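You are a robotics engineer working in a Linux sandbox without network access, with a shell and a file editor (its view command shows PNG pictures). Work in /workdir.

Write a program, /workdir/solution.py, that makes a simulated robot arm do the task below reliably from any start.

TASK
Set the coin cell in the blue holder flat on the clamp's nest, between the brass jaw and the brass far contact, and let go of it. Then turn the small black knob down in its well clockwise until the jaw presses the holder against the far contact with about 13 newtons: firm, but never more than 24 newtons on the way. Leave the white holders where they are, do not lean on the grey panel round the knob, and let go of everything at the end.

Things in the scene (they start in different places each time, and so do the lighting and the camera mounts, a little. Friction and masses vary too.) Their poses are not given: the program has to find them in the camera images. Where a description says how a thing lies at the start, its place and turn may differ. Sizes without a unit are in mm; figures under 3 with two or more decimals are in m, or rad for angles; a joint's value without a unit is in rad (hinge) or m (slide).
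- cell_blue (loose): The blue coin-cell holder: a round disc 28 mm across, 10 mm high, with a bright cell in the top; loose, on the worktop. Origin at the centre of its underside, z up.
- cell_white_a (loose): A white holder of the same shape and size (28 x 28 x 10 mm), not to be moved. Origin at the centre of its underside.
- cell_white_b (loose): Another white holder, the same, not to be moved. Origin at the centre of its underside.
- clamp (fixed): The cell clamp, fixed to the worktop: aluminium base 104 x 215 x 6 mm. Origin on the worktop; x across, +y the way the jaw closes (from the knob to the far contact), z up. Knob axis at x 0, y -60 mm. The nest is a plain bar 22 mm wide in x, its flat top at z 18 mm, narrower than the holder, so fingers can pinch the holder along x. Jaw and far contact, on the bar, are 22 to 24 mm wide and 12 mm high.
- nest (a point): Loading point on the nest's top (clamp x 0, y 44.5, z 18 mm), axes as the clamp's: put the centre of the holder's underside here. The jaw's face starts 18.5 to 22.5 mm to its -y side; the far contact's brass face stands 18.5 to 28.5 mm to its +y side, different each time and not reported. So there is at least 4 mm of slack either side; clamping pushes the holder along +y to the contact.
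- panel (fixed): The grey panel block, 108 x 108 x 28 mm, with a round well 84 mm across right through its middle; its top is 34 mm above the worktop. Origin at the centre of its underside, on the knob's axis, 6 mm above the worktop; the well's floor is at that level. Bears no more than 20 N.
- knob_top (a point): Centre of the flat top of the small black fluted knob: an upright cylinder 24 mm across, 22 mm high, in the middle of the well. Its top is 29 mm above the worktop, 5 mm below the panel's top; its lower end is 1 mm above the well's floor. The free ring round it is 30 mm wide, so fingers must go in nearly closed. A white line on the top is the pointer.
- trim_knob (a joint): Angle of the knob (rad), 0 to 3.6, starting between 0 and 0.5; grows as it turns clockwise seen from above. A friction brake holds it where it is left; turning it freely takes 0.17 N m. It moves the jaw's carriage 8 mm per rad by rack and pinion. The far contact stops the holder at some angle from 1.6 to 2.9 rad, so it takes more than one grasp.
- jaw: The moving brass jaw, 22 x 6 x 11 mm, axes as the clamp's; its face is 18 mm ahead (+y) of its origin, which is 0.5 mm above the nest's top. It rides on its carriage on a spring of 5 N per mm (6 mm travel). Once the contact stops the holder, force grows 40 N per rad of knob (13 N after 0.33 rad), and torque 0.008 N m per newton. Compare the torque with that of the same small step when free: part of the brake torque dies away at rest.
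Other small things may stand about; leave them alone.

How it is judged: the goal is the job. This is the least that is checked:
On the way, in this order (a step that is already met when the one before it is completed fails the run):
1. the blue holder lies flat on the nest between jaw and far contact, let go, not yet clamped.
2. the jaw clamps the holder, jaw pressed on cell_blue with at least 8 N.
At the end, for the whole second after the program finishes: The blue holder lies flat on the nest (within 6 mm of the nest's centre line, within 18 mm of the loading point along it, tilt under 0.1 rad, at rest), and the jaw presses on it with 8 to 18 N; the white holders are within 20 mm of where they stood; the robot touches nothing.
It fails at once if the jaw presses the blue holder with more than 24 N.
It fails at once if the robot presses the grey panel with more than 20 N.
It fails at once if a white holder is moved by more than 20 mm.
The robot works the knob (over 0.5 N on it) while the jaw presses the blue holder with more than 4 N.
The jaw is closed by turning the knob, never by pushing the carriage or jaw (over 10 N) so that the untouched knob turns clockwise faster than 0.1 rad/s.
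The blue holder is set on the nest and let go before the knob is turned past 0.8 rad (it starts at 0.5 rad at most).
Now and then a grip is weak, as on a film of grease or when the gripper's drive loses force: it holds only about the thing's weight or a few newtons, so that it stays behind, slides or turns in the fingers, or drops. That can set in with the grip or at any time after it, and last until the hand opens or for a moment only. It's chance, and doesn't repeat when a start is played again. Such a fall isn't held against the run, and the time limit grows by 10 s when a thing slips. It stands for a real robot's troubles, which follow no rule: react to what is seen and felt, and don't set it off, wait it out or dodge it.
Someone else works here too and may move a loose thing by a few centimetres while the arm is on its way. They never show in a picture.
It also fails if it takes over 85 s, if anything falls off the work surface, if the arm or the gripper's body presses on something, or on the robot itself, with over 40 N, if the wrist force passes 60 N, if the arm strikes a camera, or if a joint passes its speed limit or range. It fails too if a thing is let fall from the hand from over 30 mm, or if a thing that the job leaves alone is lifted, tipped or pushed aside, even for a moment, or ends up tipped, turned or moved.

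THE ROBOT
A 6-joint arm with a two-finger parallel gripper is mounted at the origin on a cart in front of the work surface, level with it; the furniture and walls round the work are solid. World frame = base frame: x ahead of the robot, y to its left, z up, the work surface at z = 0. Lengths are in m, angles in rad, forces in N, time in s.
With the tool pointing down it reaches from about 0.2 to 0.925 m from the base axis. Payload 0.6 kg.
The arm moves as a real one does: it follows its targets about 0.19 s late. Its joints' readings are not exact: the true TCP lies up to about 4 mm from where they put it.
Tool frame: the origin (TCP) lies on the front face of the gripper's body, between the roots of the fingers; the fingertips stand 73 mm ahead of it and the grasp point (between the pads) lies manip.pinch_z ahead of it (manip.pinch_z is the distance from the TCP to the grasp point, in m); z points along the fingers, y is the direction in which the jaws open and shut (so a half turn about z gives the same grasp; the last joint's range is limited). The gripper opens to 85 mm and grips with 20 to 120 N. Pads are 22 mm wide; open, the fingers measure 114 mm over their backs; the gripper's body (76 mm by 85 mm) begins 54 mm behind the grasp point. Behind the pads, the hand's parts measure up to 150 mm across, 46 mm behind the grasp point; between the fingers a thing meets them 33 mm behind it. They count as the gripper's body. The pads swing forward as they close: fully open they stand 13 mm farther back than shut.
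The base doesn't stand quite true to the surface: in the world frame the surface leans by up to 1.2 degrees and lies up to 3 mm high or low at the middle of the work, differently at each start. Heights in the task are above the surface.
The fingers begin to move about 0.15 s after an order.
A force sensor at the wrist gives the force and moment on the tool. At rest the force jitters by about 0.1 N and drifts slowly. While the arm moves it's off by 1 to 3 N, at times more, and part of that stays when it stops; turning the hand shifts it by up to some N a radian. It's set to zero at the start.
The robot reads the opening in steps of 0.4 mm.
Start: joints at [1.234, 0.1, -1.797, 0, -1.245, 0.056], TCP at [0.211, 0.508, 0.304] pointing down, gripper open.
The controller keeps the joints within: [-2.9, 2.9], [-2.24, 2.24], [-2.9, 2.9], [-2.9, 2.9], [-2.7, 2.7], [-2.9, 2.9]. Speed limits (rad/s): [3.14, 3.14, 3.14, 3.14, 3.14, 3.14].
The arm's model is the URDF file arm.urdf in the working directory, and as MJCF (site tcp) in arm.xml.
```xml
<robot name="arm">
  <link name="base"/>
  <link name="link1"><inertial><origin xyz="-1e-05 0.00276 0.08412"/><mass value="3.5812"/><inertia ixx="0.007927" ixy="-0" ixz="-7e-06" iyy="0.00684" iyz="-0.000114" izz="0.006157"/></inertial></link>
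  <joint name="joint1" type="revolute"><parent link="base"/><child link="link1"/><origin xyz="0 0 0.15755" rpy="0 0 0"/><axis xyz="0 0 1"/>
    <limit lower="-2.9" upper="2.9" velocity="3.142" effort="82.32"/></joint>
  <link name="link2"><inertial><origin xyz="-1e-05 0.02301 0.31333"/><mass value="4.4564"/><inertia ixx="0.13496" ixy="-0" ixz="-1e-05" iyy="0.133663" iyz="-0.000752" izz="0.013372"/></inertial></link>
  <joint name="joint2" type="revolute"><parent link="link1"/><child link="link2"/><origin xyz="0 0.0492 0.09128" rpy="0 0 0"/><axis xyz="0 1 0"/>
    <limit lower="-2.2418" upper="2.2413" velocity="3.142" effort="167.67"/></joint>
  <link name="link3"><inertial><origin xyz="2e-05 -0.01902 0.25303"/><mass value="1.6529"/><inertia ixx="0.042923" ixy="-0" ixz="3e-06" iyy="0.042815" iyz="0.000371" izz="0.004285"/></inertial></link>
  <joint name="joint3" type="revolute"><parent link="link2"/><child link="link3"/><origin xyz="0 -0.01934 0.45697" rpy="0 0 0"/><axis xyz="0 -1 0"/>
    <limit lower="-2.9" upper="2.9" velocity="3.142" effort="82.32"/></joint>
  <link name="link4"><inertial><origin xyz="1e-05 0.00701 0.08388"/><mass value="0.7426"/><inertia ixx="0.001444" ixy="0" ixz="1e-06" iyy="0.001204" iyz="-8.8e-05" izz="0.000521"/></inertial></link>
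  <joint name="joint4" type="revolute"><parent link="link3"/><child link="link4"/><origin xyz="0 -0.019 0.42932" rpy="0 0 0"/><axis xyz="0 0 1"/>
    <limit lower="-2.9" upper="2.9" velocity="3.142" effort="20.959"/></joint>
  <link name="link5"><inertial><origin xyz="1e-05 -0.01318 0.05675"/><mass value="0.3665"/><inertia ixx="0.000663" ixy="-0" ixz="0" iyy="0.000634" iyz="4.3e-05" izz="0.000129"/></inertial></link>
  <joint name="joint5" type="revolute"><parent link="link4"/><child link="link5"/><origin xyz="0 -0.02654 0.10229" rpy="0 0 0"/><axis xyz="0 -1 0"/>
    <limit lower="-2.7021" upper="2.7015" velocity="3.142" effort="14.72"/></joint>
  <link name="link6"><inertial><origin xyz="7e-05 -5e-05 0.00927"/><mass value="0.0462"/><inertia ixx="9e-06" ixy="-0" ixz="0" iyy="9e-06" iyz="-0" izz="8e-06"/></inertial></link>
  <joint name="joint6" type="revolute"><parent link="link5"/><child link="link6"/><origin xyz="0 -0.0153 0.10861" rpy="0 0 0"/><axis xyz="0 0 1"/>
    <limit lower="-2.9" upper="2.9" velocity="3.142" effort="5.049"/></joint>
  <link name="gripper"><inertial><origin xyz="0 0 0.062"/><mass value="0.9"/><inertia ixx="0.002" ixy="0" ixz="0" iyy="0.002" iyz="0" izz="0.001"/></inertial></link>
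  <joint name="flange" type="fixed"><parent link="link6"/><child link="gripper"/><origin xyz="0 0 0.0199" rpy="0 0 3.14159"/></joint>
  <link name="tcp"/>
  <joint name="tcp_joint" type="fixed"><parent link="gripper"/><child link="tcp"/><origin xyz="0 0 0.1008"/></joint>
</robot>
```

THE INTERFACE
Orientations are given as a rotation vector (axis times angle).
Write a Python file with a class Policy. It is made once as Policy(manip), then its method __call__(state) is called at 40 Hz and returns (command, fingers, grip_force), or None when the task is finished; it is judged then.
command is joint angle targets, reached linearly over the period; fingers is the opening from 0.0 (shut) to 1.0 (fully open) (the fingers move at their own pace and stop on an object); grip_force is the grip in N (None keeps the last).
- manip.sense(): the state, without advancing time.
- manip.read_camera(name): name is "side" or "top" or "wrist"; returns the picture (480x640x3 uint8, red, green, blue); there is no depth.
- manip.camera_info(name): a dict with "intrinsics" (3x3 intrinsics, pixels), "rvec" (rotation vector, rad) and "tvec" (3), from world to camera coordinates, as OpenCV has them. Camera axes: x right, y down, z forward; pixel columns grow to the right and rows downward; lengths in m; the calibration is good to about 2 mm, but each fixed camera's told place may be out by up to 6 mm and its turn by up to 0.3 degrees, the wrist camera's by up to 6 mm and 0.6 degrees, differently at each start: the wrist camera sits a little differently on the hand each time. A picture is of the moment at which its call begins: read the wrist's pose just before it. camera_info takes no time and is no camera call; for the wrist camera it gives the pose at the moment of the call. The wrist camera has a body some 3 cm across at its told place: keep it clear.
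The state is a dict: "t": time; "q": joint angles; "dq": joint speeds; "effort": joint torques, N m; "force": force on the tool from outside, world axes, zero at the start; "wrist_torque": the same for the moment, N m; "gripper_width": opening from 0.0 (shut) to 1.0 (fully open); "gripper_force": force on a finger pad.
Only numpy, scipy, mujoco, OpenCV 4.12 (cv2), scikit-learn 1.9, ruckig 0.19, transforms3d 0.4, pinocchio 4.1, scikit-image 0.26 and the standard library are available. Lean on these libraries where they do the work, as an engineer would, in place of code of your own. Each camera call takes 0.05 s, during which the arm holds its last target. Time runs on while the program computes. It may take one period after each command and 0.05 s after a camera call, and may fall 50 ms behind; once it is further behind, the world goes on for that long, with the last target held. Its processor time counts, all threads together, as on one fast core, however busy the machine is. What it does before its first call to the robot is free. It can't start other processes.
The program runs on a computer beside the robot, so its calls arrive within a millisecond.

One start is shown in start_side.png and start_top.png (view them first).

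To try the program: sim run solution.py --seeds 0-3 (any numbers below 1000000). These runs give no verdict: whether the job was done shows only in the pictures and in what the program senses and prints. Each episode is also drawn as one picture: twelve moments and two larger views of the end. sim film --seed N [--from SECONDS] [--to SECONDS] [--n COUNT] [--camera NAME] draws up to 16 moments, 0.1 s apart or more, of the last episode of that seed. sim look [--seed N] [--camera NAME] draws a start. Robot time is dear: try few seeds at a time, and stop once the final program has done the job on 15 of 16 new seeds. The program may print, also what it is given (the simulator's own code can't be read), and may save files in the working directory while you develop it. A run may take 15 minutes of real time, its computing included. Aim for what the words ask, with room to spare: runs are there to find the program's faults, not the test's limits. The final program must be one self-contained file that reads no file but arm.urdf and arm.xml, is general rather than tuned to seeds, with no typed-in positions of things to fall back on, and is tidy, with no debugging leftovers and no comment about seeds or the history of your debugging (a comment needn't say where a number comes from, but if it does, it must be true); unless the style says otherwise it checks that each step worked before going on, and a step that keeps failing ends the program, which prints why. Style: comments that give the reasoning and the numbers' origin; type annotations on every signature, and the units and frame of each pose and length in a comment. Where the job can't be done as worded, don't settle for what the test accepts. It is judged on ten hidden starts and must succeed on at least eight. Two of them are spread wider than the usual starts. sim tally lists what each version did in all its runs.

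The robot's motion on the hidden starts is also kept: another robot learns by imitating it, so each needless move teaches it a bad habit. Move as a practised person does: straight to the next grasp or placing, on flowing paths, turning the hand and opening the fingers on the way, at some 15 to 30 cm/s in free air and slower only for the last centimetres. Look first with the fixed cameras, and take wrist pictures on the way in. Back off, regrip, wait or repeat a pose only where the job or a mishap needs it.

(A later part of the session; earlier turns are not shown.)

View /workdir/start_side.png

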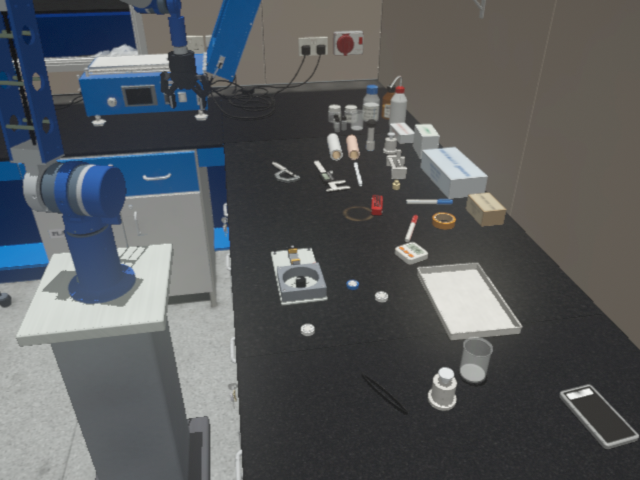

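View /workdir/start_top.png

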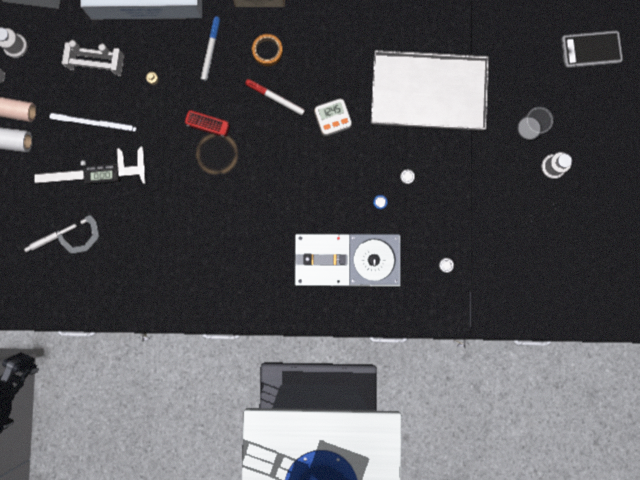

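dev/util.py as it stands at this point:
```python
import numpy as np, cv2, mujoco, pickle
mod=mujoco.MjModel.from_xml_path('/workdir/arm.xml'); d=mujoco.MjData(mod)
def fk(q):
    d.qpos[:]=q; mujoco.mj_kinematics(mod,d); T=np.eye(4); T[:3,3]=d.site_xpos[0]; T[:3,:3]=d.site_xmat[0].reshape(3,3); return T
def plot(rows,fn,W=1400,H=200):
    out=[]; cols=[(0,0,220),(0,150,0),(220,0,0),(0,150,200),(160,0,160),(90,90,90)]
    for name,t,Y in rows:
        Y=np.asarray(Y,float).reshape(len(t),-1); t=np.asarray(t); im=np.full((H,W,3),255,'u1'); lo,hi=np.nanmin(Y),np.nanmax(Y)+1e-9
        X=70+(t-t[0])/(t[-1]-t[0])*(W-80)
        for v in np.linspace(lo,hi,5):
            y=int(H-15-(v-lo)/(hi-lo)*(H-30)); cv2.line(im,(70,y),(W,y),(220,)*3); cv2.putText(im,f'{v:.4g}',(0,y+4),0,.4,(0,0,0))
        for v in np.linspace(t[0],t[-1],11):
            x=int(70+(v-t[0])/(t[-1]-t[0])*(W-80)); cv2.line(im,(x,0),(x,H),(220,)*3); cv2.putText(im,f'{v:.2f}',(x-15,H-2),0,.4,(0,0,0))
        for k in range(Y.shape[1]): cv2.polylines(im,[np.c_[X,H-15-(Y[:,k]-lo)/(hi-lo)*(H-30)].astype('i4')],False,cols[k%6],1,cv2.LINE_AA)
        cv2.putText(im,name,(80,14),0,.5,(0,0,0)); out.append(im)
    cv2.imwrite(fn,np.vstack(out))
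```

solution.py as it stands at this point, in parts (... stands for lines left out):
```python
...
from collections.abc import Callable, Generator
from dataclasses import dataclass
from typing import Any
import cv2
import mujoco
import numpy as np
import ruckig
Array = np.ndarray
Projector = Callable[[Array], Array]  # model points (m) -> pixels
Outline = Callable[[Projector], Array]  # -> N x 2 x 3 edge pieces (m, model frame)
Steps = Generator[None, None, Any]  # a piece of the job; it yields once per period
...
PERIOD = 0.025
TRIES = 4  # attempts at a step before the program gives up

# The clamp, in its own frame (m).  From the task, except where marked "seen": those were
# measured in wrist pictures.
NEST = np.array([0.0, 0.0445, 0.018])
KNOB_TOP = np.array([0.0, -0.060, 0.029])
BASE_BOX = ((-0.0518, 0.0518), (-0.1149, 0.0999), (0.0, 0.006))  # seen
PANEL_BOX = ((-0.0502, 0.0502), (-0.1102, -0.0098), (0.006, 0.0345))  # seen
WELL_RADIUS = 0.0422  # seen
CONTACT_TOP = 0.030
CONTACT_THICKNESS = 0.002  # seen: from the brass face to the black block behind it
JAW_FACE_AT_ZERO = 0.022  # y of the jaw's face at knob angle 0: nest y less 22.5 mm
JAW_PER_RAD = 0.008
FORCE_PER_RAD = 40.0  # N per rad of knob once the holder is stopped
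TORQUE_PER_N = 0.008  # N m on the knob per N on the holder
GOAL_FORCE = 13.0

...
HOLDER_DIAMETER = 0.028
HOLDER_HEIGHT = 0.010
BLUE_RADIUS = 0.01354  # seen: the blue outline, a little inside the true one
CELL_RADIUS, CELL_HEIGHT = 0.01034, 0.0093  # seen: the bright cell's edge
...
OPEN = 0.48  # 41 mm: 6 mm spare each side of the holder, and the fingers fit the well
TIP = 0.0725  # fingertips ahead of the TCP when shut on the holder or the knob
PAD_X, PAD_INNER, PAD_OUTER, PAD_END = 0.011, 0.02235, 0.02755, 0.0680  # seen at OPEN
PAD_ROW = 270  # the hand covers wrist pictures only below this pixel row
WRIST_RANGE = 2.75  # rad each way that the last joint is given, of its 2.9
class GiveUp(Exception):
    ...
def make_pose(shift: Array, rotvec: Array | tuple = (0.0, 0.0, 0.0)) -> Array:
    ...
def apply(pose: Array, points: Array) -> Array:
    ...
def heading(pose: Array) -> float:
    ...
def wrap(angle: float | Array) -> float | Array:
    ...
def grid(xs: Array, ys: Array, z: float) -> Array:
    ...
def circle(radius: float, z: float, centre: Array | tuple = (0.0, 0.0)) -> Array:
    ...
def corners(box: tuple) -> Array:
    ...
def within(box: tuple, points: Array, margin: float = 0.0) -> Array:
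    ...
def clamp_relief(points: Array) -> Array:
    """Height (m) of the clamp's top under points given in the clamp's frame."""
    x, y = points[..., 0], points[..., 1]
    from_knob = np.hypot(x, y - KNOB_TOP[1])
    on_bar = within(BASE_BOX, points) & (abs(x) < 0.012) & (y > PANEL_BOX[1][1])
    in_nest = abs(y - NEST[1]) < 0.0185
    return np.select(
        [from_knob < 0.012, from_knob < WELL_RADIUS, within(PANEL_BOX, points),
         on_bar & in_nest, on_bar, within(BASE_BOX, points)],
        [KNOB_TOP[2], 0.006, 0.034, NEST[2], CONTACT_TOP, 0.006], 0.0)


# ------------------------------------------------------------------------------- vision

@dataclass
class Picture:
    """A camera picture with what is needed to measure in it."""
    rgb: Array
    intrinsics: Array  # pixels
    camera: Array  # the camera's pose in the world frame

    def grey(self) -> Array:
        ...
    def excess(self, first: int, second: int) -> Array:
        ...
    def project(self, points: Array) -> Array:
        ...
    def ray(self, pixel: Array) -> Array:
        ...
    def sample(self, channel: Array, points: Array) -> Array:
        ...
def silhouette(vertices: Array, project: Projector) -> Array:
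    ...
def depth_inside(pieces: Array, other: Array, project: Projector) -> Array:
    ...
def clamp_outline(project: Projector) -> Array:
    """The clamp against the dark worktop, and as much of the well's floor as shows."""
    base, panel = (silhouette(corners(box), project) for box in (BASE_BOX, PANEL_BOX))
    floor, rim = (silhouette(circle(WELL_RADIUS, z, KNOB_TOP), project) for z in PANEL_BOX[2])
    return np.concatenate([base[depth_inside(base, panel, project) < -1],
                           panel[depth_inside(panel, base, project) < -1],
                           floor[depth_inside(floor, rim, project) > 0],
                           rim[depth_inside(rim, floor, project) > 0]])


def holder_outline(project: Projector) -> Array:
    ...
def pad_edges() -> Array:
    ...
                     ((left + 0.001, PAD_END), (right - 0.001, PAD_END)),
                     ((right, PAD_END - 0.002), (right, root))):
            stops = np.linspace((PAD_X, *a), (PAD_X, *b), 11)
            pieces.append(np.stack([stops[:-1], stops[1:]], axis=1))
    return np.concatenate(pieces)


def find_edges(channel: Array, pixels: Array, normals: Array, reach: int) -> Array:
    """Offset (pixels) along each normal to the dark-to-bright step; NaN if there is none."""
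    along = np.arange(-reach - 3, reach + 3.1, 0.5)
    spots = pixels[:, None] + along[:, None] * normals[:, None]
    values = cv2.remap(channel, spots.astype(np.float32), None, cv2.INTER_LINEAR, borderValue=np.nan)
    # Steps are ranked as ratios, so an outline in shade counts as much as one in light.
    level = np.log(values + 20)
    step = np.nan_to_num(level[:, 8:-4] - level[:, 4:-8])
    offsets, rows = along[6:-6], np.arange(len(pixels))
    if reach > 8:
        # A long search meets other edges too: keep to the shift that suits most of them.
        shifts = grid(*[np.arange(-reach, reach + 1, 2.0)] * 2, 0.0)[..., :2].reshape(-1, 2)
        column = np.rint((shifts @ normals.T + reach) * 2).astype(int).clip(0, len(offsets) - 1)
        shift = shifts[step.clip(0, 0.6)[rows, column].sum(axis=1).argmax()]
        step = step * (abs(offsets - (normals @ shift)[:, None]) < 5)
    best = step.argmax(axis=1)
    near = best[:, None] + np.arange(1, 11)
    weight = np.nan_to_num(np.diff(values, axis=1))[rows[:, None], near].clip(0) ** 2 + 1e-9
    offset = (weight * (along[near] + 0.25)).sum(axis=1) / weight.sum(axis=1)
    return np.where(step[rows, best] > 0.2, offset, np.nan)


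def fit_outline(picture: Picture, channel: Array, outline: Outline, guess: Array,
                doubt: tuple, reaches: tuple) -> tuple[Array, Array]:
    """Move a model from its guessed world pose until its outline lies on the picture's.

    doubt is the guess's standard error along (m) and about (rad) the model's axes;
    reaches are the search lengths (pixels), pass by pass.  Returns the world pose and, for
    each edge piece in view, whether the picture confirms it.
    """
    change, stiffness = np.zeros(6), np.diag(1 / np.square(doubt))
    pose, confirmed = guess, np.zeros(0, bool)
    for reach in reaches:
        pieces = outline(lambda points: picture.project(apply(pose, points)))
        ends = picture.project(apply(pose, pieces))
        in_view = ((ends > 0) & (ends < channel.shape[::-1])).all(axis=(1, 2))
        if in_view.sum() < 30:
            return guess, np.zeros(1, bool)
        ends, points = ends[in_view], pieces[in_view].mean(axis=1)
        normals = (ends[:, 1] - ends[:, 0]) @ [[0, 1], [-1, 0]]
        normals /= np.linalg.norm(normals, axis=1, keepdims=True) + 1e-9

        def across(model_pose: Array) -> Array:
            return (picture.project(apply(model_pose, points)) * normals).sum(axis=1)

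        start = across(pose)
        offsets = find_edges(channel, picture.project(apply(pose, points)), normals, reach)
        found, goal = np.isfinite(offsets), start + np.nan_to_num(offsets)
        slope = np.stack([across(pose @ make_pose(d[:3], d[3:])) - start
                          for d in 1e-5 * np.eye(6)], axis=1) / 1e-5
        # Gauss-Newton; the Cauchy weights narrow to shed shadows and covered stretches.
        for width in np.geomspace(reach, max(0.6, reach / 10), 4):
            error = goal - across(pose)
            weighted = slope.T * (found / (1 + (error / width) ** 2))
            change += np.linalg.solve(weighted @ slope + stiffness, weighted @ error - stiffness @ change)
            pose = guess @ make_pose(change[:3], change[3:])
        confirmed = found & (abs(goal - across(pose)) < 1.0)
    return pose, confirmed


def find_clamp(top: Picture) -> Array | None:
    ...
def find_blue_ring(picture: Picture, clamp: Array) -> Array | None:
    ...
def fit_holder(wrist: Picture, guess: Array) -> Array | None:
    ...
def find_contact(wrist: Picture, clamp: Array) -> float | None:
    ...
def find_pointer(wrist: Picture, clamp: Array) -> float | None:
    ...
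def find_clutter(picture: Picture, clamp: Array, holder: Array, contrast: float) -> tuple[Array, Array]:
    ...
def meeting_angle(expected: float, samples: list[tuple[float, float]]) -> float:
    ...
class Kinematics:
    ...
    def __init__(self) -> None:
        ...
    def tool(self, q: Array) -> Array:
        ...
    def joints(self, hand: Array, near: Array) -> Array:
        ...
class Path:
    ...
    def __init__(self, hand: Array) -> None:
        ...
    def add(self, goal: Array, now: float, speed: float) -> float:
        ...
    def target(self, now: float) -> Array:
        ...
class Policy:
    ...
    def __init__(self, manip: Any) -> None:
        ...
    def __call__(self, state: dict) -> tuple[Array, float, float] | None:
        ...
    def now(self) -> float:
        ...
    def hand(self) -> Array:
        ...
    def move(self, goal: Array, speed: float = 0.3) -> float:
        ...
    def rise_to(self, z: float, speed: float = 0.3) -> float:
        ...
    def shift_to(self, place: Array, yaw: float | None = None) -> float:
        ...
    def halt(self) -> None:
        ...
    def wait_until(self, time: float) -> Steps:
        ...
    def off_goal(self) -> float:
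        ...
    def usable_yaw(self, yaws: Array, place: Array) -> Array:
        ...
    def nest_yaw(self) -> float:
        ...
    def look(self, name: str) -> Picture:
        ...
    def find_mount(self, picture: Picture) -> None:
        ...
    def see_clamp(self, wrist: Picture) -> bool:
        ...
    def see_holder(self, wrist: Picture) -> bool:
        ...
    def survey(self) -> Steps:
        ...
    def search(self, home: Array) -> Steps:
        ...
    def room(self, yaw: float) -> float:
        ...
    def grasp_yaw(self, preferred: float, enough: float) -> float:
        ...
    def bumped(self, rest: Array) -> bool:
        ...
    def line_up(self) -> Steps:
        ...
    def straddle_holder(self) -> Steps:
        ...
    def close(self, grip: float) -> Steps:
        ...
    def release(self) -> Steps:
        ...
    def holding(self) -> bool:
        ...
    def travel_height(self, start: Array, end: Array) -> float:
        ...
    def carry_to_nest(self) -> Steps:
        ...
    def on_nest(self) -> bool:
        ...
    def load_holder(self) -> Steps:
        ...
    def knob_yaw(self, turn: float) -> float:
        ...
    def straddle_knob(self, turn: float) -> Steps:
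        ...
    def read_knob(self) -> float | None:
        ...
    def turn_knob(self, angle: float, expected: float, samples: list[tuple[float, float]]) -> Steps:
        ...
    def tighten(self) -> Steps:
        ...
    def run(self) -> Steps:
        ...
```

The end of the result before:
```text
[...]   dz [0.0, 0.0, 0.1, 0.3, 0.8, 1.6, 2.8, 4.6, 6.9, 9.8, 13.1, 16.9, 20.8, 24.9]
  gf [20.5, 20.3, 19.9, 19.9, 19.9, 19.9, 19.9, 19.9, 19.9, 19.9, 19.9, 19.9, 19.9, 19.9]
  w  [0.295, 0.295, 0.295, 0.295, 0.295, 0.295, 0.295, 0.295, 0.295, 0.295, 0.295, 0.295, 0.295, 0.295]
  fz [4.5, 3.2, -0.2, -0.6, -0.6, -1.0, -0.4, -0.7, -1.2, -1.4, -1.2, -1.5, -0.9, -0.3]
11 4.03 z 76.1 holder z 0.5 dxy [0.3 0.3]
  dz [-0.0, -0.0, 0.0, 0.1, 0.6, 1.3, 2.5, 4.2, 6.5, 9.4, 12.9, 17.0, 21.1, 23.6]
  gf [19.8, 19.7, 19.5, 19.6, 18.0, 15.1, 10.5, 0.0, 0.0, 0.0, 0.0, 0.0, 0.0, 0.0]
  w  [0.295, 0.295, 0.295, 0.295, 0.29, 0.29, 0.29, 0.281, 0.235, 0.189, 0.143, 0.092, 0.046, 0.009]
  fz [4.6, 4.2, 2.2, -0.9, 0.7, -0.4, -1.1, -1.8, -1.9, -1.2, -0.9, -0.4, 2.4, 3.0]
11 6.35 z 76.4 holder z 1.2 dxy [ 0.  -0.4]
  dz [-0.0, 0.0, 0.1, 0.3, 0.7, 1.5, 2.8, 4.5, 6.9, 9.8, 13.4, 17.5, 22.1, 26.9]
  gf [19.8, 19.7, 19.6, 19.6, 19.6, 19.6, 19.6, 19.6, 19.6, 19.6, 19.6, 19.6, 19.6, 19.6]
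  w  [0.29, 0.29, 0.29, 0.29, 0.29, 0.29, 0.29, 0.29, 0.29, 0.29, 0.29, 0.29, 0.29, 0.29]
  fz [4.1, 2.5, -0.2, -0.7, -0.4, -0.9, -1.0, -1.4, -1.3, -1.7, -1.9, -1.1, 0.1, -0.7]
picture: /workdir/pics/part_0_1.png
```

```bash
cd /workdir; cat > dev/t2.py <<'E'
import sys; sys.path[:0]=['/workdir','/workdir/dev']
from solution import *; from util import fk,plot,pickle
np.set_printoptions(precision=2,suppress=True,linewidth=190)
out=[]
for name in sys.argv[1:]:
    L,P,E,X=pickle.load(open(f'/workdir/dev/runs/{name}.pkl','rb'))
    t=np.array([l[0]['t'] for l in L]); g=lambda k:np.array([l[0][k] for l in L]); q=g('q'); M=np.array([fk(a)[:3,3] for a in q]); V=np.gradient(M,t,axis=0)
    W=lambda i:Picture(P[i][4],P[i][3]['intrinsics'],fk(P[i][2]['q'])@X['mount'])
    for k,tt,i,r,c in E:
        if k=='clamp' and r:
            j=np.searchsorted(t,tt); y=find_contact(W(i),c); print(name,round(tt,2),'v',V[j],'nest',apply(c,NEST)*1e3,'knob',apply(c,KNOB_TOP)*1e3,y and round(y*1e3,2))
            last=(i,c)
    m=(g('gripper_force')>40)&(g('dq')[:,5]>.1)&(g('wrist_torque')[:,2]>.12); th=q[:,5]-q[m][0,5]; m&=(th>.05)&(th<th[m].max()-.4)
    A=np.c_[np.ones(m.sum()),g('dq')[m,5],th[m]]; print('brake',np.linalg.lstsq(A,g('wrist_torque')[m,2],rcond=None)[0]*1e3)
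    i,c=last; out.append(W(i).sample(P[i][4][...,::-1].copy(),apply(c,grid(np.arange(-.02,.02,.000125),np.arange(.08,0,-.000125),.029))))
cv2.imwrite('/tmp/b.png',np.hstack(out))
E
python dev/t2.py 1 2 11
```

View /tmp/b.png

```text
1 1.93 v [ 0.15 -0.26 -0.06] nest [554.56 193.09  16.5 ] knob [587.59  93.96  27.63] None
1 7.15 v [ 0.06  0.29 -0.  ] nest [553.39 191.61  16.42] knob [587.11  92.68  27.24] None
1 7.38 v [ 0.04  0.23 -0.  ] nest [553.63 191.84  16.55] knob [587.22  92.86  27.27] 69.0
1 7.6 v [ 0.01  0.04 -0.06] nest [553.8  191.59  16.32] knob [587.29  92.56  26.88] 69.1
1 7.83 v [-0.   -0.   -0.14] nest [553.84 191.47  16.3 ] knob [587.34  92.42  26.69] 69.1
1 9.12 v [0.   0.   0.09] nest [553.81 191.4   16.22] knob [587.24  92.33  26.7 ] None
1 9.65 v [ 0.08 -0.23  0.  ] nest [553.59 191.32  16.37] knob [587.23  92.36  27.21] 69.4
1 9.88 v [ 0.04 -0.12 -0.01] nest [553.43 191.12  16.47] knob [587.05  92.14  27.15] None
1 10.1 v [ 0.   0.  -0.1] nest [553.39 191.06  16.58] knob [587.    92.06  27.16] None
1 13.68 v [-0. -0.  0.] nest [554.39 190.47  17.27] knob [587.88  91.41  27.59] None
Traceback (most recent call last):
  File "/workdir/dev/t2.py", line 11, in <module>
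    j=np.searchsorted(t,tt); y=find_contact(W(i),c); print(name,round(tt,2),'v',V[j],'nest',apply(c,NEST)*1e3,'knob',apply(c,KNOB_TOP)*1e3,y and round(y*1e3,2))
                                                                                ~^^^
IndexError: index 643 is out of bounds for axis 0 with size 643
```

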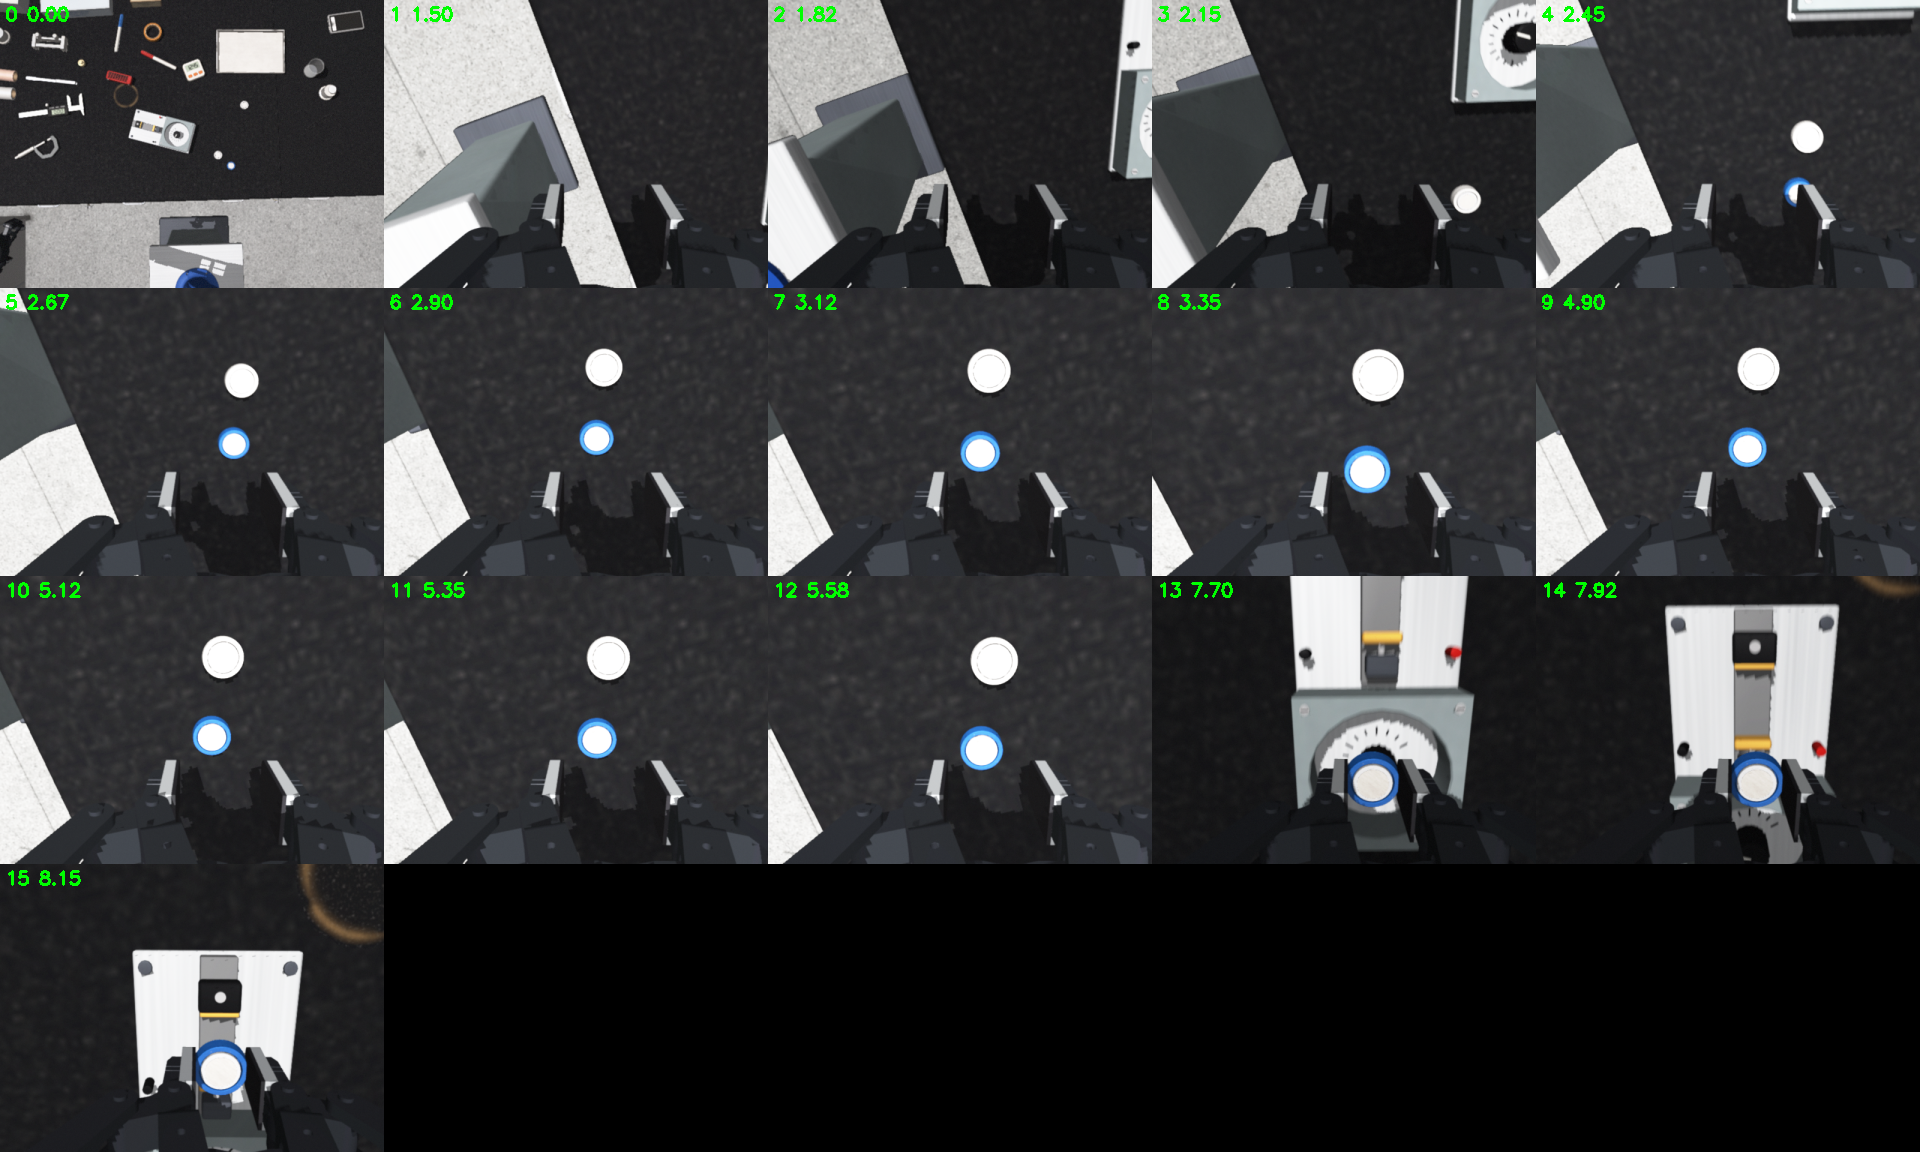

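```bash
cd /workdir; sed -i 's/j=np.searchsorted(t,tt);/j=min(np.searchsorted(t,tt),len(t)-1);/' dev/t2.py; python dev/t2.py 1 2 11 | tail -n +11
```

View /tmp/b.png

```text
1 17.18 v [-0.  0.  0.] nest [553.47 191.31  16.4 ] knob [587.12  92.36  27.24] None
brake [156.64  18.44   5.86]
2 7.7 v [0.12 0.27 0.  ] nest [557.87 159.91  18.99] knob [529.26  59.33  29.35] None
2 7.92 v [ 0.08  0.24 -0.  ] nest [558.12 160.89  19.12] knob [529.62  60.24  29.09] 66.0
2 8.15 v [ 0.02  0.04 -0.07] nest [557.64 159.07  18.86] knob [529.07  58.42  28.63] None
2 9.47 v [0.   0.   0.09] nest [557.52 158.75  19.41] knob [528.93  58.09  29.03] None
2 10.0 v [-0.07 -0.23  0.  ] nest [557.21 157.94  19.19] knob [528.64  57.3   28.96] 67.2
2 10.22 v [-0.03 -0.12 -0.01] nest [557.24 158.37  19.29] knob [528.64  57.72  28.95] None
2 10.43 v [ 0.    0.   -0.08] nest [557.31 158.82  19.11] knob [528.74  58.15  28.62] None
2 13.82 v [-0. -0.  0.] nest [557.64 157.64  19.56] knob [529.05  56.97  29.02] None
2 17.12 v [ 0.  0. -0.] nest [556.73 156.76  19.11] knob [527.83  56.06  27.23] None
brake [171.09  11.5    0.39]
11 1.73 v [ 0.12 -0.27 -0.04] nest [444.87 250.65  21.81] knob [411.93 151.48  32.8 ] None
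11 8.28 v [-0.06  0.29  0.  ] nest [445.26 256.12  17.76] knob [412.15 157.02  28.94] None
11 8.5 v [-0.04  0.25 -0.  ] nest [444.66 255.23  16.27] knob [411.71 156.11  27.69] 73.2
11 8.72 v [-0.    0.03 -0.07] nest [444.47 251.24  12.48] knob [411.57 152.11  23.95] 73.3
11 8.93 v [ 0.   -0.01 -0.15] nest [444.4  250.66  11.84] knob [411.5  151.53  23.35] None
11 10.18 v [-0.   -0.    0.07] nest [444.15 250.73  13.55] knob [411.23 151.6   25.  ] None
11 10.7 v [-0.08 -0.23  0.  ] nest [443.8  250.02  12.95] knob [410.91 150.93  24.83] 73.9
11 11.12 v [ 0. -0. -0.] nest [443.78 250.71  13.1 ] knob [410.87 151.58  24.56] None
11 11.35 v [ 0.    0.   -0.03] nest [443.83 250.78  12.91] knob [410.88 151.65  24.29] None
11 11.55 v [ 0.    0.   -0.11] nest [443.81 250.74  12.38] knob [410.86 151.63  23.89] None
11 15.6 v [-0. -0.  0.] nest [443.58 249.63  13.83] knob [410.6  150.47  24.76] None
11 19.57 v [-0.  0. -0.] nest [444.04 250.63  13.1 ] knob [411.06 151.53  24.64] None
brake [168.01  15.22   1.8 ]
```

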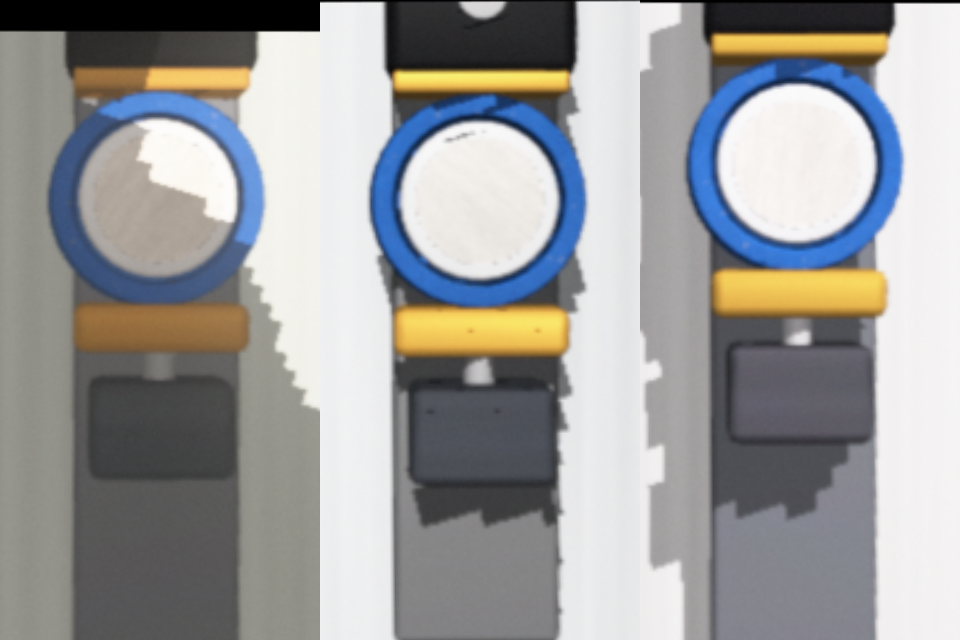

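```bash
cd /workdir; cat > dev/t3.py <<'E'
import sys; sys.path[:0]=['/workdir','/workdir/dev']
from solution import *; from util import fk,plot,pickle
out=[]
for a in sys.argv[1:]:
    name,tt=a.split(':'); L,P,E,X=pickle.load(open(f'/workdir/dev/runs/{name}.pkl','rb'))
    k,tt,i,r,c=min([e for e in E if e[0]=='clamp'],key=lambda e:abs(e[1]-float(tt)))
    w=Picture(P[i][4],P[i][3]['intrinsics'],fk(P[i][2]['q'])@X['mount']); im=(255*(P[i][4][...,::-1]/255)**.7).astype('u1').copy()
    pr=lambda p:w.project(apply(c,p))
    for p in pr(clamp_outline(pr).mean(1)): cv2.circle(im,tuple(np.rint(p*16).astype(int).tolist()),14,(0,0,255),-1,cv2.LINE_AA,4)
    cv2.putText(im,a,(5,20),0,.6,(0,255,0),2); out.append(im)
while len(out)%3: out.append(out[0]*0)
cv2.imwrite('/tmp/b.png',np.vstack([np.hstack(out[i:i+3]) for i in range(0,len(out),3)]))
E
python dev/t3.py 11:1.7 11:8.28 11:8.5 11:8.72 11:10.7 11:11.55 2:7.92 2:10 2:17.1
```

View /tmp/b.png

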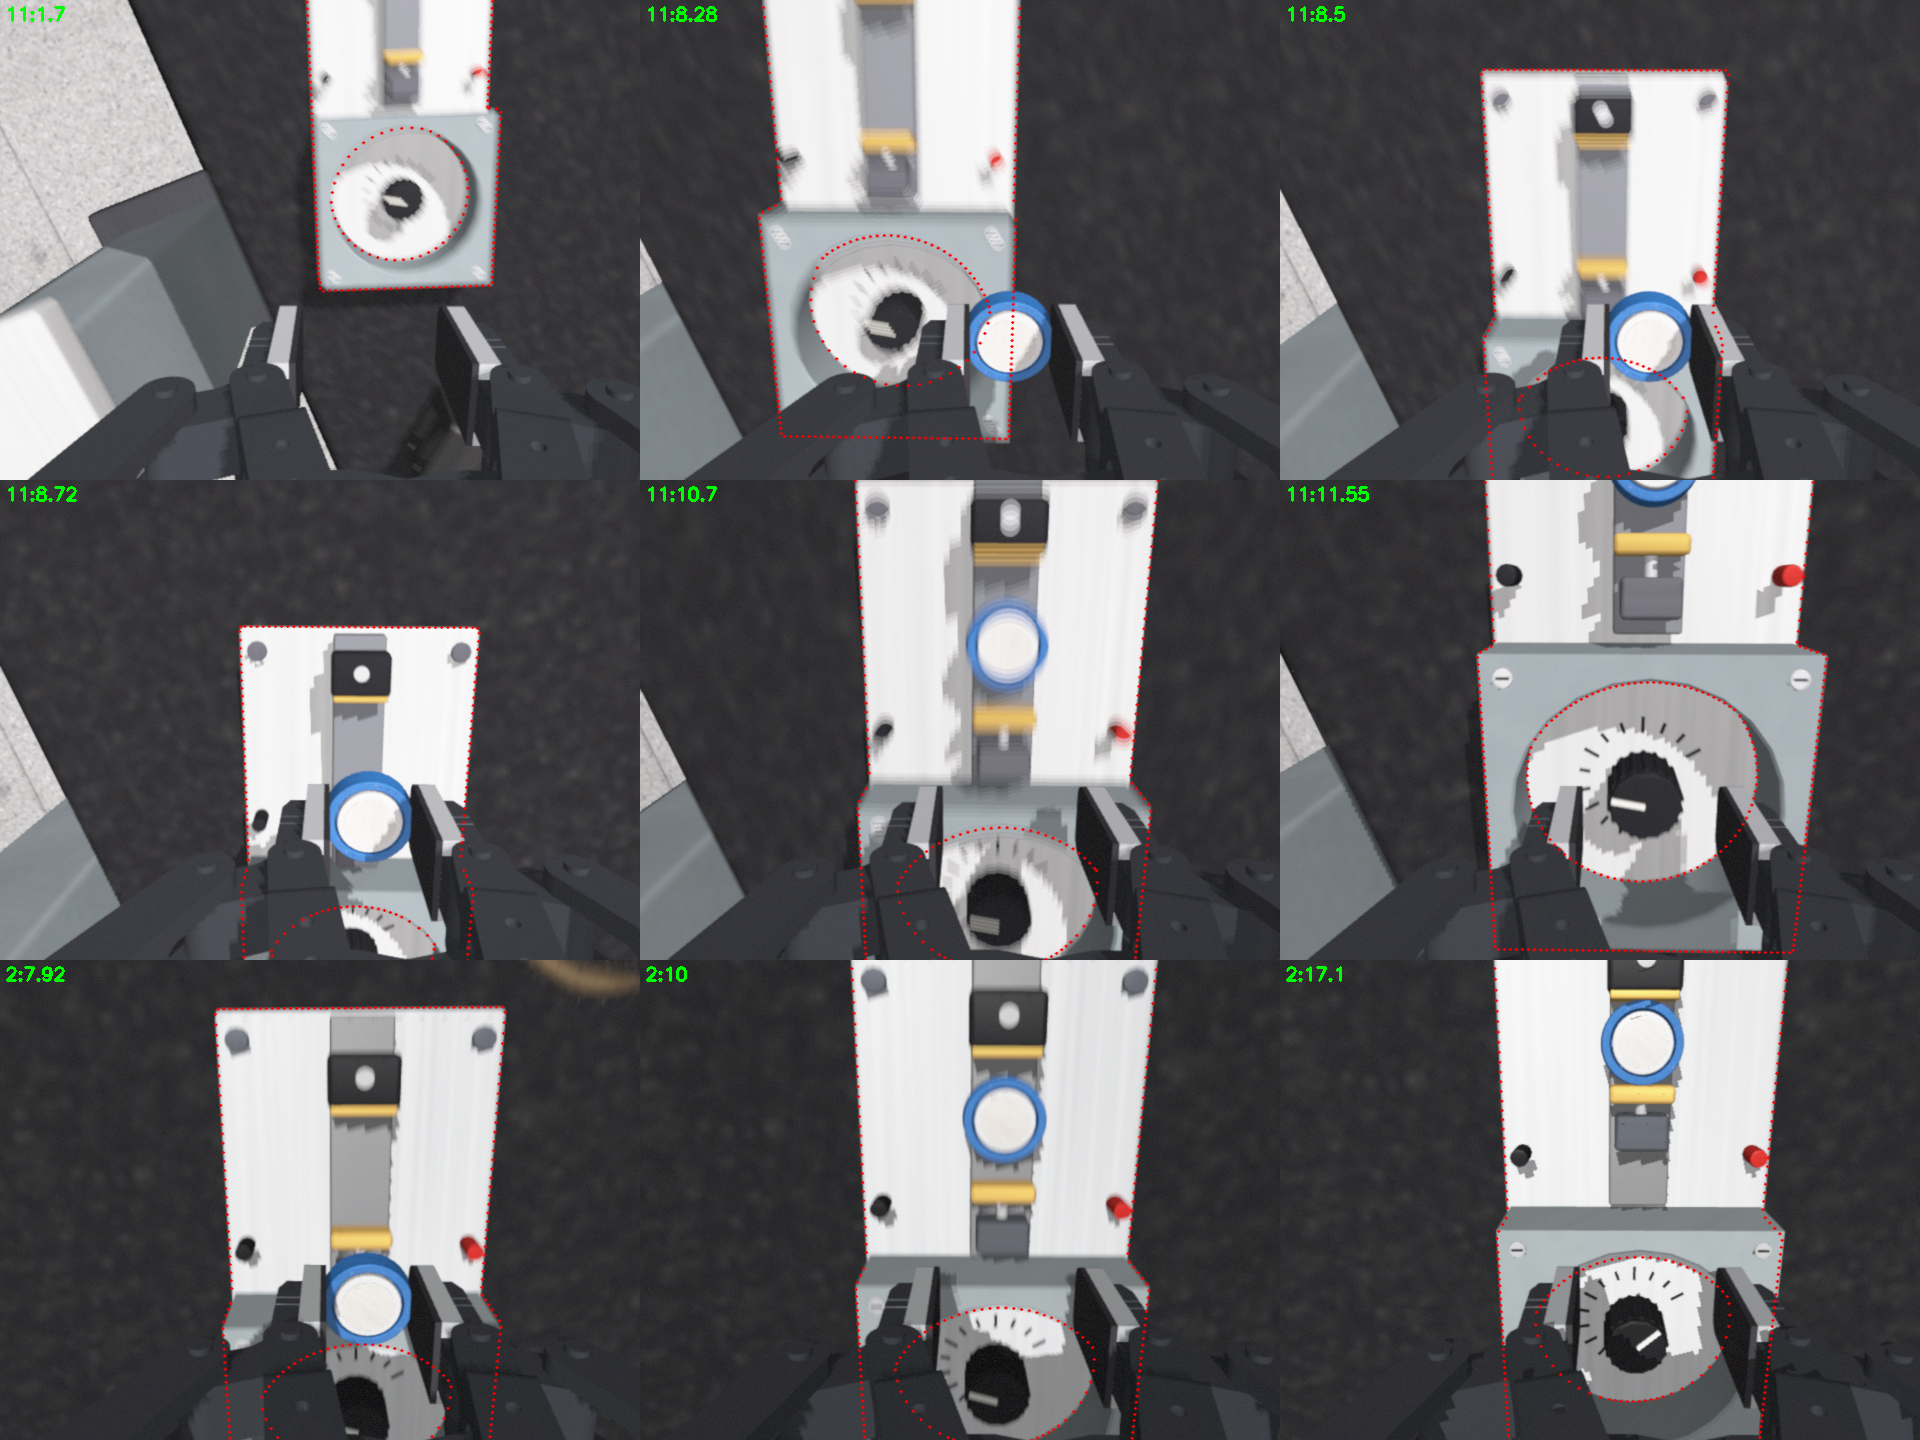

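```bash
cd /workdir; python - <<'E'
s=open('solution.py').read()
def between(a,b,new):
    global s
    i=s.index(a); j=s.index(b,i) if b else len(s); s=s[:i]+new+s[j:]
def rep(a,b):
    global s
    assert a in s,a; s=s.replace(a,b)
rep("    camera: Array  # the camera's pose in the world frame\n","    camera: Array  # the camera's pose in the world frame\n    blur: float = 0.0  # pixels that the camera's motion may have smeared it by\n")
between("def find_edges","def fit_outline",'''def find_edges(channel: Array, pixels: Array, normals: Array, reach: int, blur: float) -> Array:
    """Offset (pixels) along each normal to the dark-to-bright step; NaN if there is none."""
    half = 5 + int(blur)  # half-pixel samples to each side of a step that belong to it
    along = np.arange(-2 * reach - half, 2 * reach + half + 1) / 2
    spots = pixels[:, None] + along[:, None] * normals[:, None]
    values = cv2.remap(channel, spots.astype(np.float32), None, cv2.INTER_LINEAR, borderValue=np.nan)
    # Steps are ranked as ratios, so an outline in shade counts as much as one in light.
    level = np.log(values[:, half - 2:2 - half] + 20)
    step = np.nan_to_num(level[:, 4:] - level[:, :-4])
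    offsets, rows = along[half:-half], np.arange(len(pixels))
    if reach > 8:
        # A long search meets other edges too: keep to the shift that suits most of them.
        shifts = grid(*[np.arange(-reach, reach + 1, 2.0)] * 2, 0.0)[..., :2].reshape(-1, 2)
        column = np.rint((shifts @ normals.T + reach) * 2).astype(int).clip(0, len(offsets) - 1)
        shift = shifts[step.clip(0, 0.6)[rows, column].sum(axis=1).argmax()]
        step = step * (abs(offsets - (normals @ shift)[:, None]) < 5 + blur / 2)
    # The ratio peaks on the dark side of a blurred step; the edge is the middle of the rise.
    rise = np.nan_to_num(np.diff(values, axis=1)).clip(0) ** 2 + 1e-9
    offset = offsets[step.argmax(axis=1)]
    for _ in range(2):
        weight = rise * (abs(along[1:] - 0.25 - offset[:, None]) < half / 2)
        offset = weight @ (along[1:] - 0.25) / weight.sum(axis=1)
    return np.where(step.max(axis=1) > 0.2, offset, np.nan)


''')
rep("normals, reach)\n","normals, reach, picture.blur)\n")
rep("max(0.6, reach / 10), 4)","max(0.6, reach / 10) + picture.blur / 20, 4)")
rep("< 1.0)\n    return pose, confirmed","< 1.0 + picture.blur / 10)\n    return pose, confirmed")
rep('"""The clamp against the dark worktop, and as much of the well\'s floor as shows."""','"""The clamp against the dark worktop, the part of the well\'s floor that shows, and the\n    black knob on it."""')
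rep("    return np.concatenate([base[","    knob = silhouette(np.vstack([circle(KNOB_RADIUS, z, KNOB_TOP) for z in (0.007, KNOB_TOP[2])]), project)\n    return np.concatenate([knob[depth_inside(knob, rim, project) > 2, ::-1],\n                           base[")
rep("WELL_RADIUS = 0.0422  # seen\n","WELL_RADIUS = 0.0422  # seen\nKNOB_RADIUS = 0.012\n")
rep("from_knob < 0.012","from_knob < KNOB_RADIUS")
open('solution.py','w').write(s)
E
cat > dev/t4.py <<'E'
import sys,time; sys.path[:0]=['/workdir','/workdir/dev']
import solution as S
from solution import *; from util import fk,plot,pickle
np.set_printoptions(precision=1,suppress=True,linewidth=190)
for name in sys.argv[1:]:
    L,P,E,X=pickle.load(open(f'/workdir/dev/runs/{name}.pkl','rb'))
    top=Picture(P[0][4],P[0][3]['intrinsics'],np.linalg.inv(make_pose(P[0][3]['tvec'],P[0][3]['rvec']))); c=find_clamp(top); print(name,'top',apply(c,NEST)*1e3); wide=True
    for k,tt,i,r,v in E:
        if k!='clamp' or tt<3: continue
        st=P[i][2]; T=fk(st['q']); T0=fk(st['q']-.005*st['dq']); vel=(T-T0)[:3,3]/.005
        w=Picture(P[i][4],P[i][3]['intrinsics'],T0@X['mount'],60*np.hypot(np.hypot(*vel[:2]),.3*vel[2])); t0=time.process_time()
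        p,ok=fit_outline(w,w.grey(),clamp_outline,c,(0.005, 0.005, 0.003, 0.005, 0.005, 0.02),(30,8,4,2) if wide else (12,4,2))
        y=find_contact(w,p); print(round(tt,2),'v',vel*100,ok.sum(),ok.mean().round(2),'nest',apply(p,NEST)*1e3,'knob',apply(p,KNOB_TOP)*1e3,p[:2,2]*1e3,y and round(y*1e3,2),round(time.process_time()-t0,3))
        if ok.sum()>=80 and ok.mean()>.45: c=p; wide=w.blur>8 and wide
E
python dev/t4.py 0 1 2 11
```

```text
0 top [502.2 181.9  18. ]
4.85 v [ 1.9 30.   0. ] 171 0.63 nest [497.2 184.1  22.4] knob [463.5  85.2  32.7] [ 2.1 -7.9] None 0.062
5.08 v [ 1.4 22.1 -0. ] 141 0.64 nest [497.6 185.   22.6] knob [463.9  86.   32.8] [ 4.5 -9.4] 69.0 0.069
5.3 v [-1.9  4.7 -0.1] 109 0.68 nest [497.8 185.7  22.3] knob [464.   86.7  32.2] [  4.8 -13.4] 69.1 0.061
5.53 v [ 1.1  0.8 -3.8] 104 0.74 nest [497.6 185.8  22.5] knob [463.8  86.8  32.2] [  4.3 -14.8] 69.2 0.028
6.8 v [0.2 0.1 9.1] 98 0.78 nest [497.7 185.7  21.8] knob [463.9  86.7  31.6] [  4.8 -13.9] None 0.03
7.42 v [ -7.  -20.4   0.1] 182 0.68 nest [497.8 186.9  22.4] knob [464.2  87.8  32.5] [  5.5 -11.3] None 0.035
7.65 v [-1.  -3.6  0. ] 212 0.68 nest [497.5 186.   22.7] knob [463.8  86.9  32.5] [  5.1 -14.2] None 0.034
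7.88 v [ 0.4  0.  -6. ] 204 0.64 nest [497.4 185.8  23.1] knob [463.7  86.7  32.8] [  4.7 -14.6] None 0.022
8.1 v [ -0.    0.  -10.7] 188 0.64 nest [497.6 185.7  23.2] knob [463.9  86.7  33.1] [  5.6 -12.7] None 0.026
9.07 v [-0.1 -0.  -0.1] 182 0.63 nest [497.7 185.7  22.7] knob [464.   86.6  32.6] [  5.7 -12.6] None 0.023
9.88 v [-0.  0. -0.] 186 0.62 nest [497.8 185.7  22.7] knob [464.2  86.6  32.6] [  5.9 -13.5] None 0.028
10.68 v [-0. -0.  0.] 190 0.63 nest [498.1 185.5  22.9] knob [464.5  86.4  32.5] [  5.1 -15.9] None 0.034
13.28 v [ 0. -0.  0.] 187 0.64 nest [498.4 184.6  23.3] knob [464.6  85.6  32.6] [ -1.9 -16.3] None 0.033
14.1 v [-0. -0.  0.] 186 0.64 nest [498.4 184.6  23.3] knob [464.5  85.6  32.5] [ -4.  -16.5] None 0.034
14.9 v [ 0. -0.  0.] 186 0.64 nest [498.4 184.6  23.3] knob [464.5  85.6  32.5] [ -4.4 -16.6] None 0.034
16.23 v [-0.1 -0.  -0. ] 260 0.78 nest [498.6 185.   23.4] knob [464.8  86.   32.8] [ -4.9 -14.6] None 0.03
18.5 v [0.1 0.  0.1] 180 0.64 nest [497.3 185.9  22.5] knob [463.7  86.9  32.4] [  2.5 -12.2] None 0.028
1 top [550.  195.1  18. ]
7.15 v [ 6.4 29.3 -0.1] 166 0.68 nest [553.4 190.3  16.6] knob [586.8  91.2  27.1] [14.9  0. ] None 0.029
7.38 v [ 4.2 23.1 -0. ] 169 0.64 nest [553.6 190.5  16.5] knob [586.9  91.4  26.5] [17.5 -4.1] 69.3 0.036
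7.6 v [ 0.9  3.8 -6.4] 127 0.66 nest [553.8 191.5  16.9] knob [587.4  92.6  28.2] [17.3  9. ] 68.9 0.028
7.83 v [ -0.2  -0.1 -14.1] 106 0.74 nest [553.9 191.6  17. ] knob [587.4  92.5  27.9] [18.4  5. ] 69.0 0.017
9.12 v [ 0.2 -0.   8.9] 96 0.76 nest [553.9 191.5  15.9] knob [587.3  92.4  26.7] [17.7  4.6] None 0.017
9.65 v [  7.9 -23.    0. ] 152 0.65 nest [553.2 192.5  16.3] knob [586.8  93.5  27. ] [15.3  2.7] 69.3 0.025
9.88 v [  3.9 -12.   -1.1] 224 0.71 nest [553.2 191.7  16.4] knob [586.9  92.7  27.2] [16.3  2.6] None 0.025
10.1 v [ 0.3  0.1 -9.8] 226 0.68 nest [553.4 191.1  17. ] knob [587.   92.1  27.6] [17.2  2. ] None 0.021
13.68 v [ 0. -0.  0.] 182 0.6 nest [554.3 190.5  17.1] knob [587.9  91.4  27.5] [14.2 -1.6] None 0.021
17.18 v [-0.1  0.2 -0. ] 147 0.59 nest [553.5 191.3  16.3] knob [587.1  92.4  27.2] [14.9  3.7] None 0.023
2 top [562.5 156.   18. ]
7.7 v [12.3 27.4  0. ] 163 0.52 nest [557.  158.   19.2] knob [528.5  57.3  28.7] [ -5.9 -13.4] None 0.055
7.92 v [ 7.6 23.8 -0.1] 141 0.61 nest [557.6 159.5  19.3] knob [529.1  58.9  29.9] [-1.  -4.5] 66.2 0.043
8.15 v [ 1.5  3.9 -6.9] 103 0.74 nest [557.6 158.9  19.2] knob [529.   58.3  29.4] [-1.7 -7.3] None 0.035
9.47 v [0.3 0.1 9.1] 97 0.78 nest [557.5 158.8  19. ] knob [528.9  58.1  28.9] [-2.2 -9.6] None 0.029
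10.0 v [ -6.7 -23.7   0.1] 139 0.62 nest [557.4 159.   18.9] knob [528.9  58.3  28.5] [ -6.9 -11.8] 67.4 0.025
10.22 v [ -3.5 -12.6  -0.9] 204 0.65 nest [557.3 159.   19.2] knob [528.8  58.3  28.9] [ -5.  -11.7] None 0.02
10.43 v [ 0.5  0.3 -8.5] 197 0.61 nest [557.3 158.8  19.4] knob [528.7  58.2  29. ] [ -5.3 -12.4] None 0.018
13.82 v [-0. -0.  0.] 183 0.63 nest [557.5 157.7  19.6] knob [529.   57.   28.9] [ -3.4 -15.3] None 0.024
17.12 v [-0.   0.2 -0.1] 131 0.53 nest [557.4 158.8  19.1] knob [528.8  58.1  28.7] [ -3.9 -12.8] None 0.023
11 top [436.6 245.2  18. ]
8.28 v [-5.8 29.3  0.1] 144 0.53 nest [444.7 252.6  15.5] knob [411.3 153.5  26.2] [-8.6  0. ] None 0.045
8.5 v [-3.7 24.9  0.1] 137 0.52 nest [444.7 253.6  15.1] knob [411.6 154.5  26.5] [-13.    7.8] 73.6 0.048
8.72 v [ 0.   3.  -6.9] 104 0.57 nest [444.5 251.2  13.2] knob [411.5 152.2  25.8] [-9.4 18.7] 73.1 0.042
8.93 v [  0.4  -1.4 -15.1] 97 0.61 nest [444.4 250.8  12.5] knob [411.6 151.8  24.9] [-9.8 17. ] None 0.024
10.18 v [-0.2 -0.1  7.3] 97 0.79 nest [444.2 250.8  13.2] knob [411.3 151.7  25.3] [-10.5  14.4] None 0.019
10.7 v [ -7.7 -23.2   0.2] 125 0.56 nest [443.9 250.5  12.6] knob [410.9 151.4  24. ] [-15.5   9.5] None 0.022
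10.9 v [ -4.8 -14.3   0.1] 166 0.52 nest [443.8 250.5  12.6] knob [410.8 151.5  24.7] [-12.4  15.1] None 0.025
11.12 v [ 0.  -0.2 -0.1] 214 0.68 nest [443.8 250.7  13. ] knob [410.9 151.6  24.5] [-11.9   9.3] None 0.024
11.35 v [ 0.3  0.4 -3.3] 217 0.69 nest [443.8 250.7  13. ] knob [410.9 151.6  24.4] [-12.    8.3] None 0.023
11.55 v [  0.1   0.2 -10.8] 212 0.63 nest [443.8 250.7  12.8] knob [410.8 151.6  24.3] [-11.5   8.5] None 0.023
15.6 v [-0. -0.  0.] 200 0.62 nest [443.5 249.7  13.8] knob [410.6 150.5  24.7] [-3.5  0.1] None 0.025
19.57 v [-0.1  0.1 -0. ] 144 0.59 nest [444.1 250.6  13. ] knob [411.1 151.5  24.6] [-8.1  8.3] None 0.02
```

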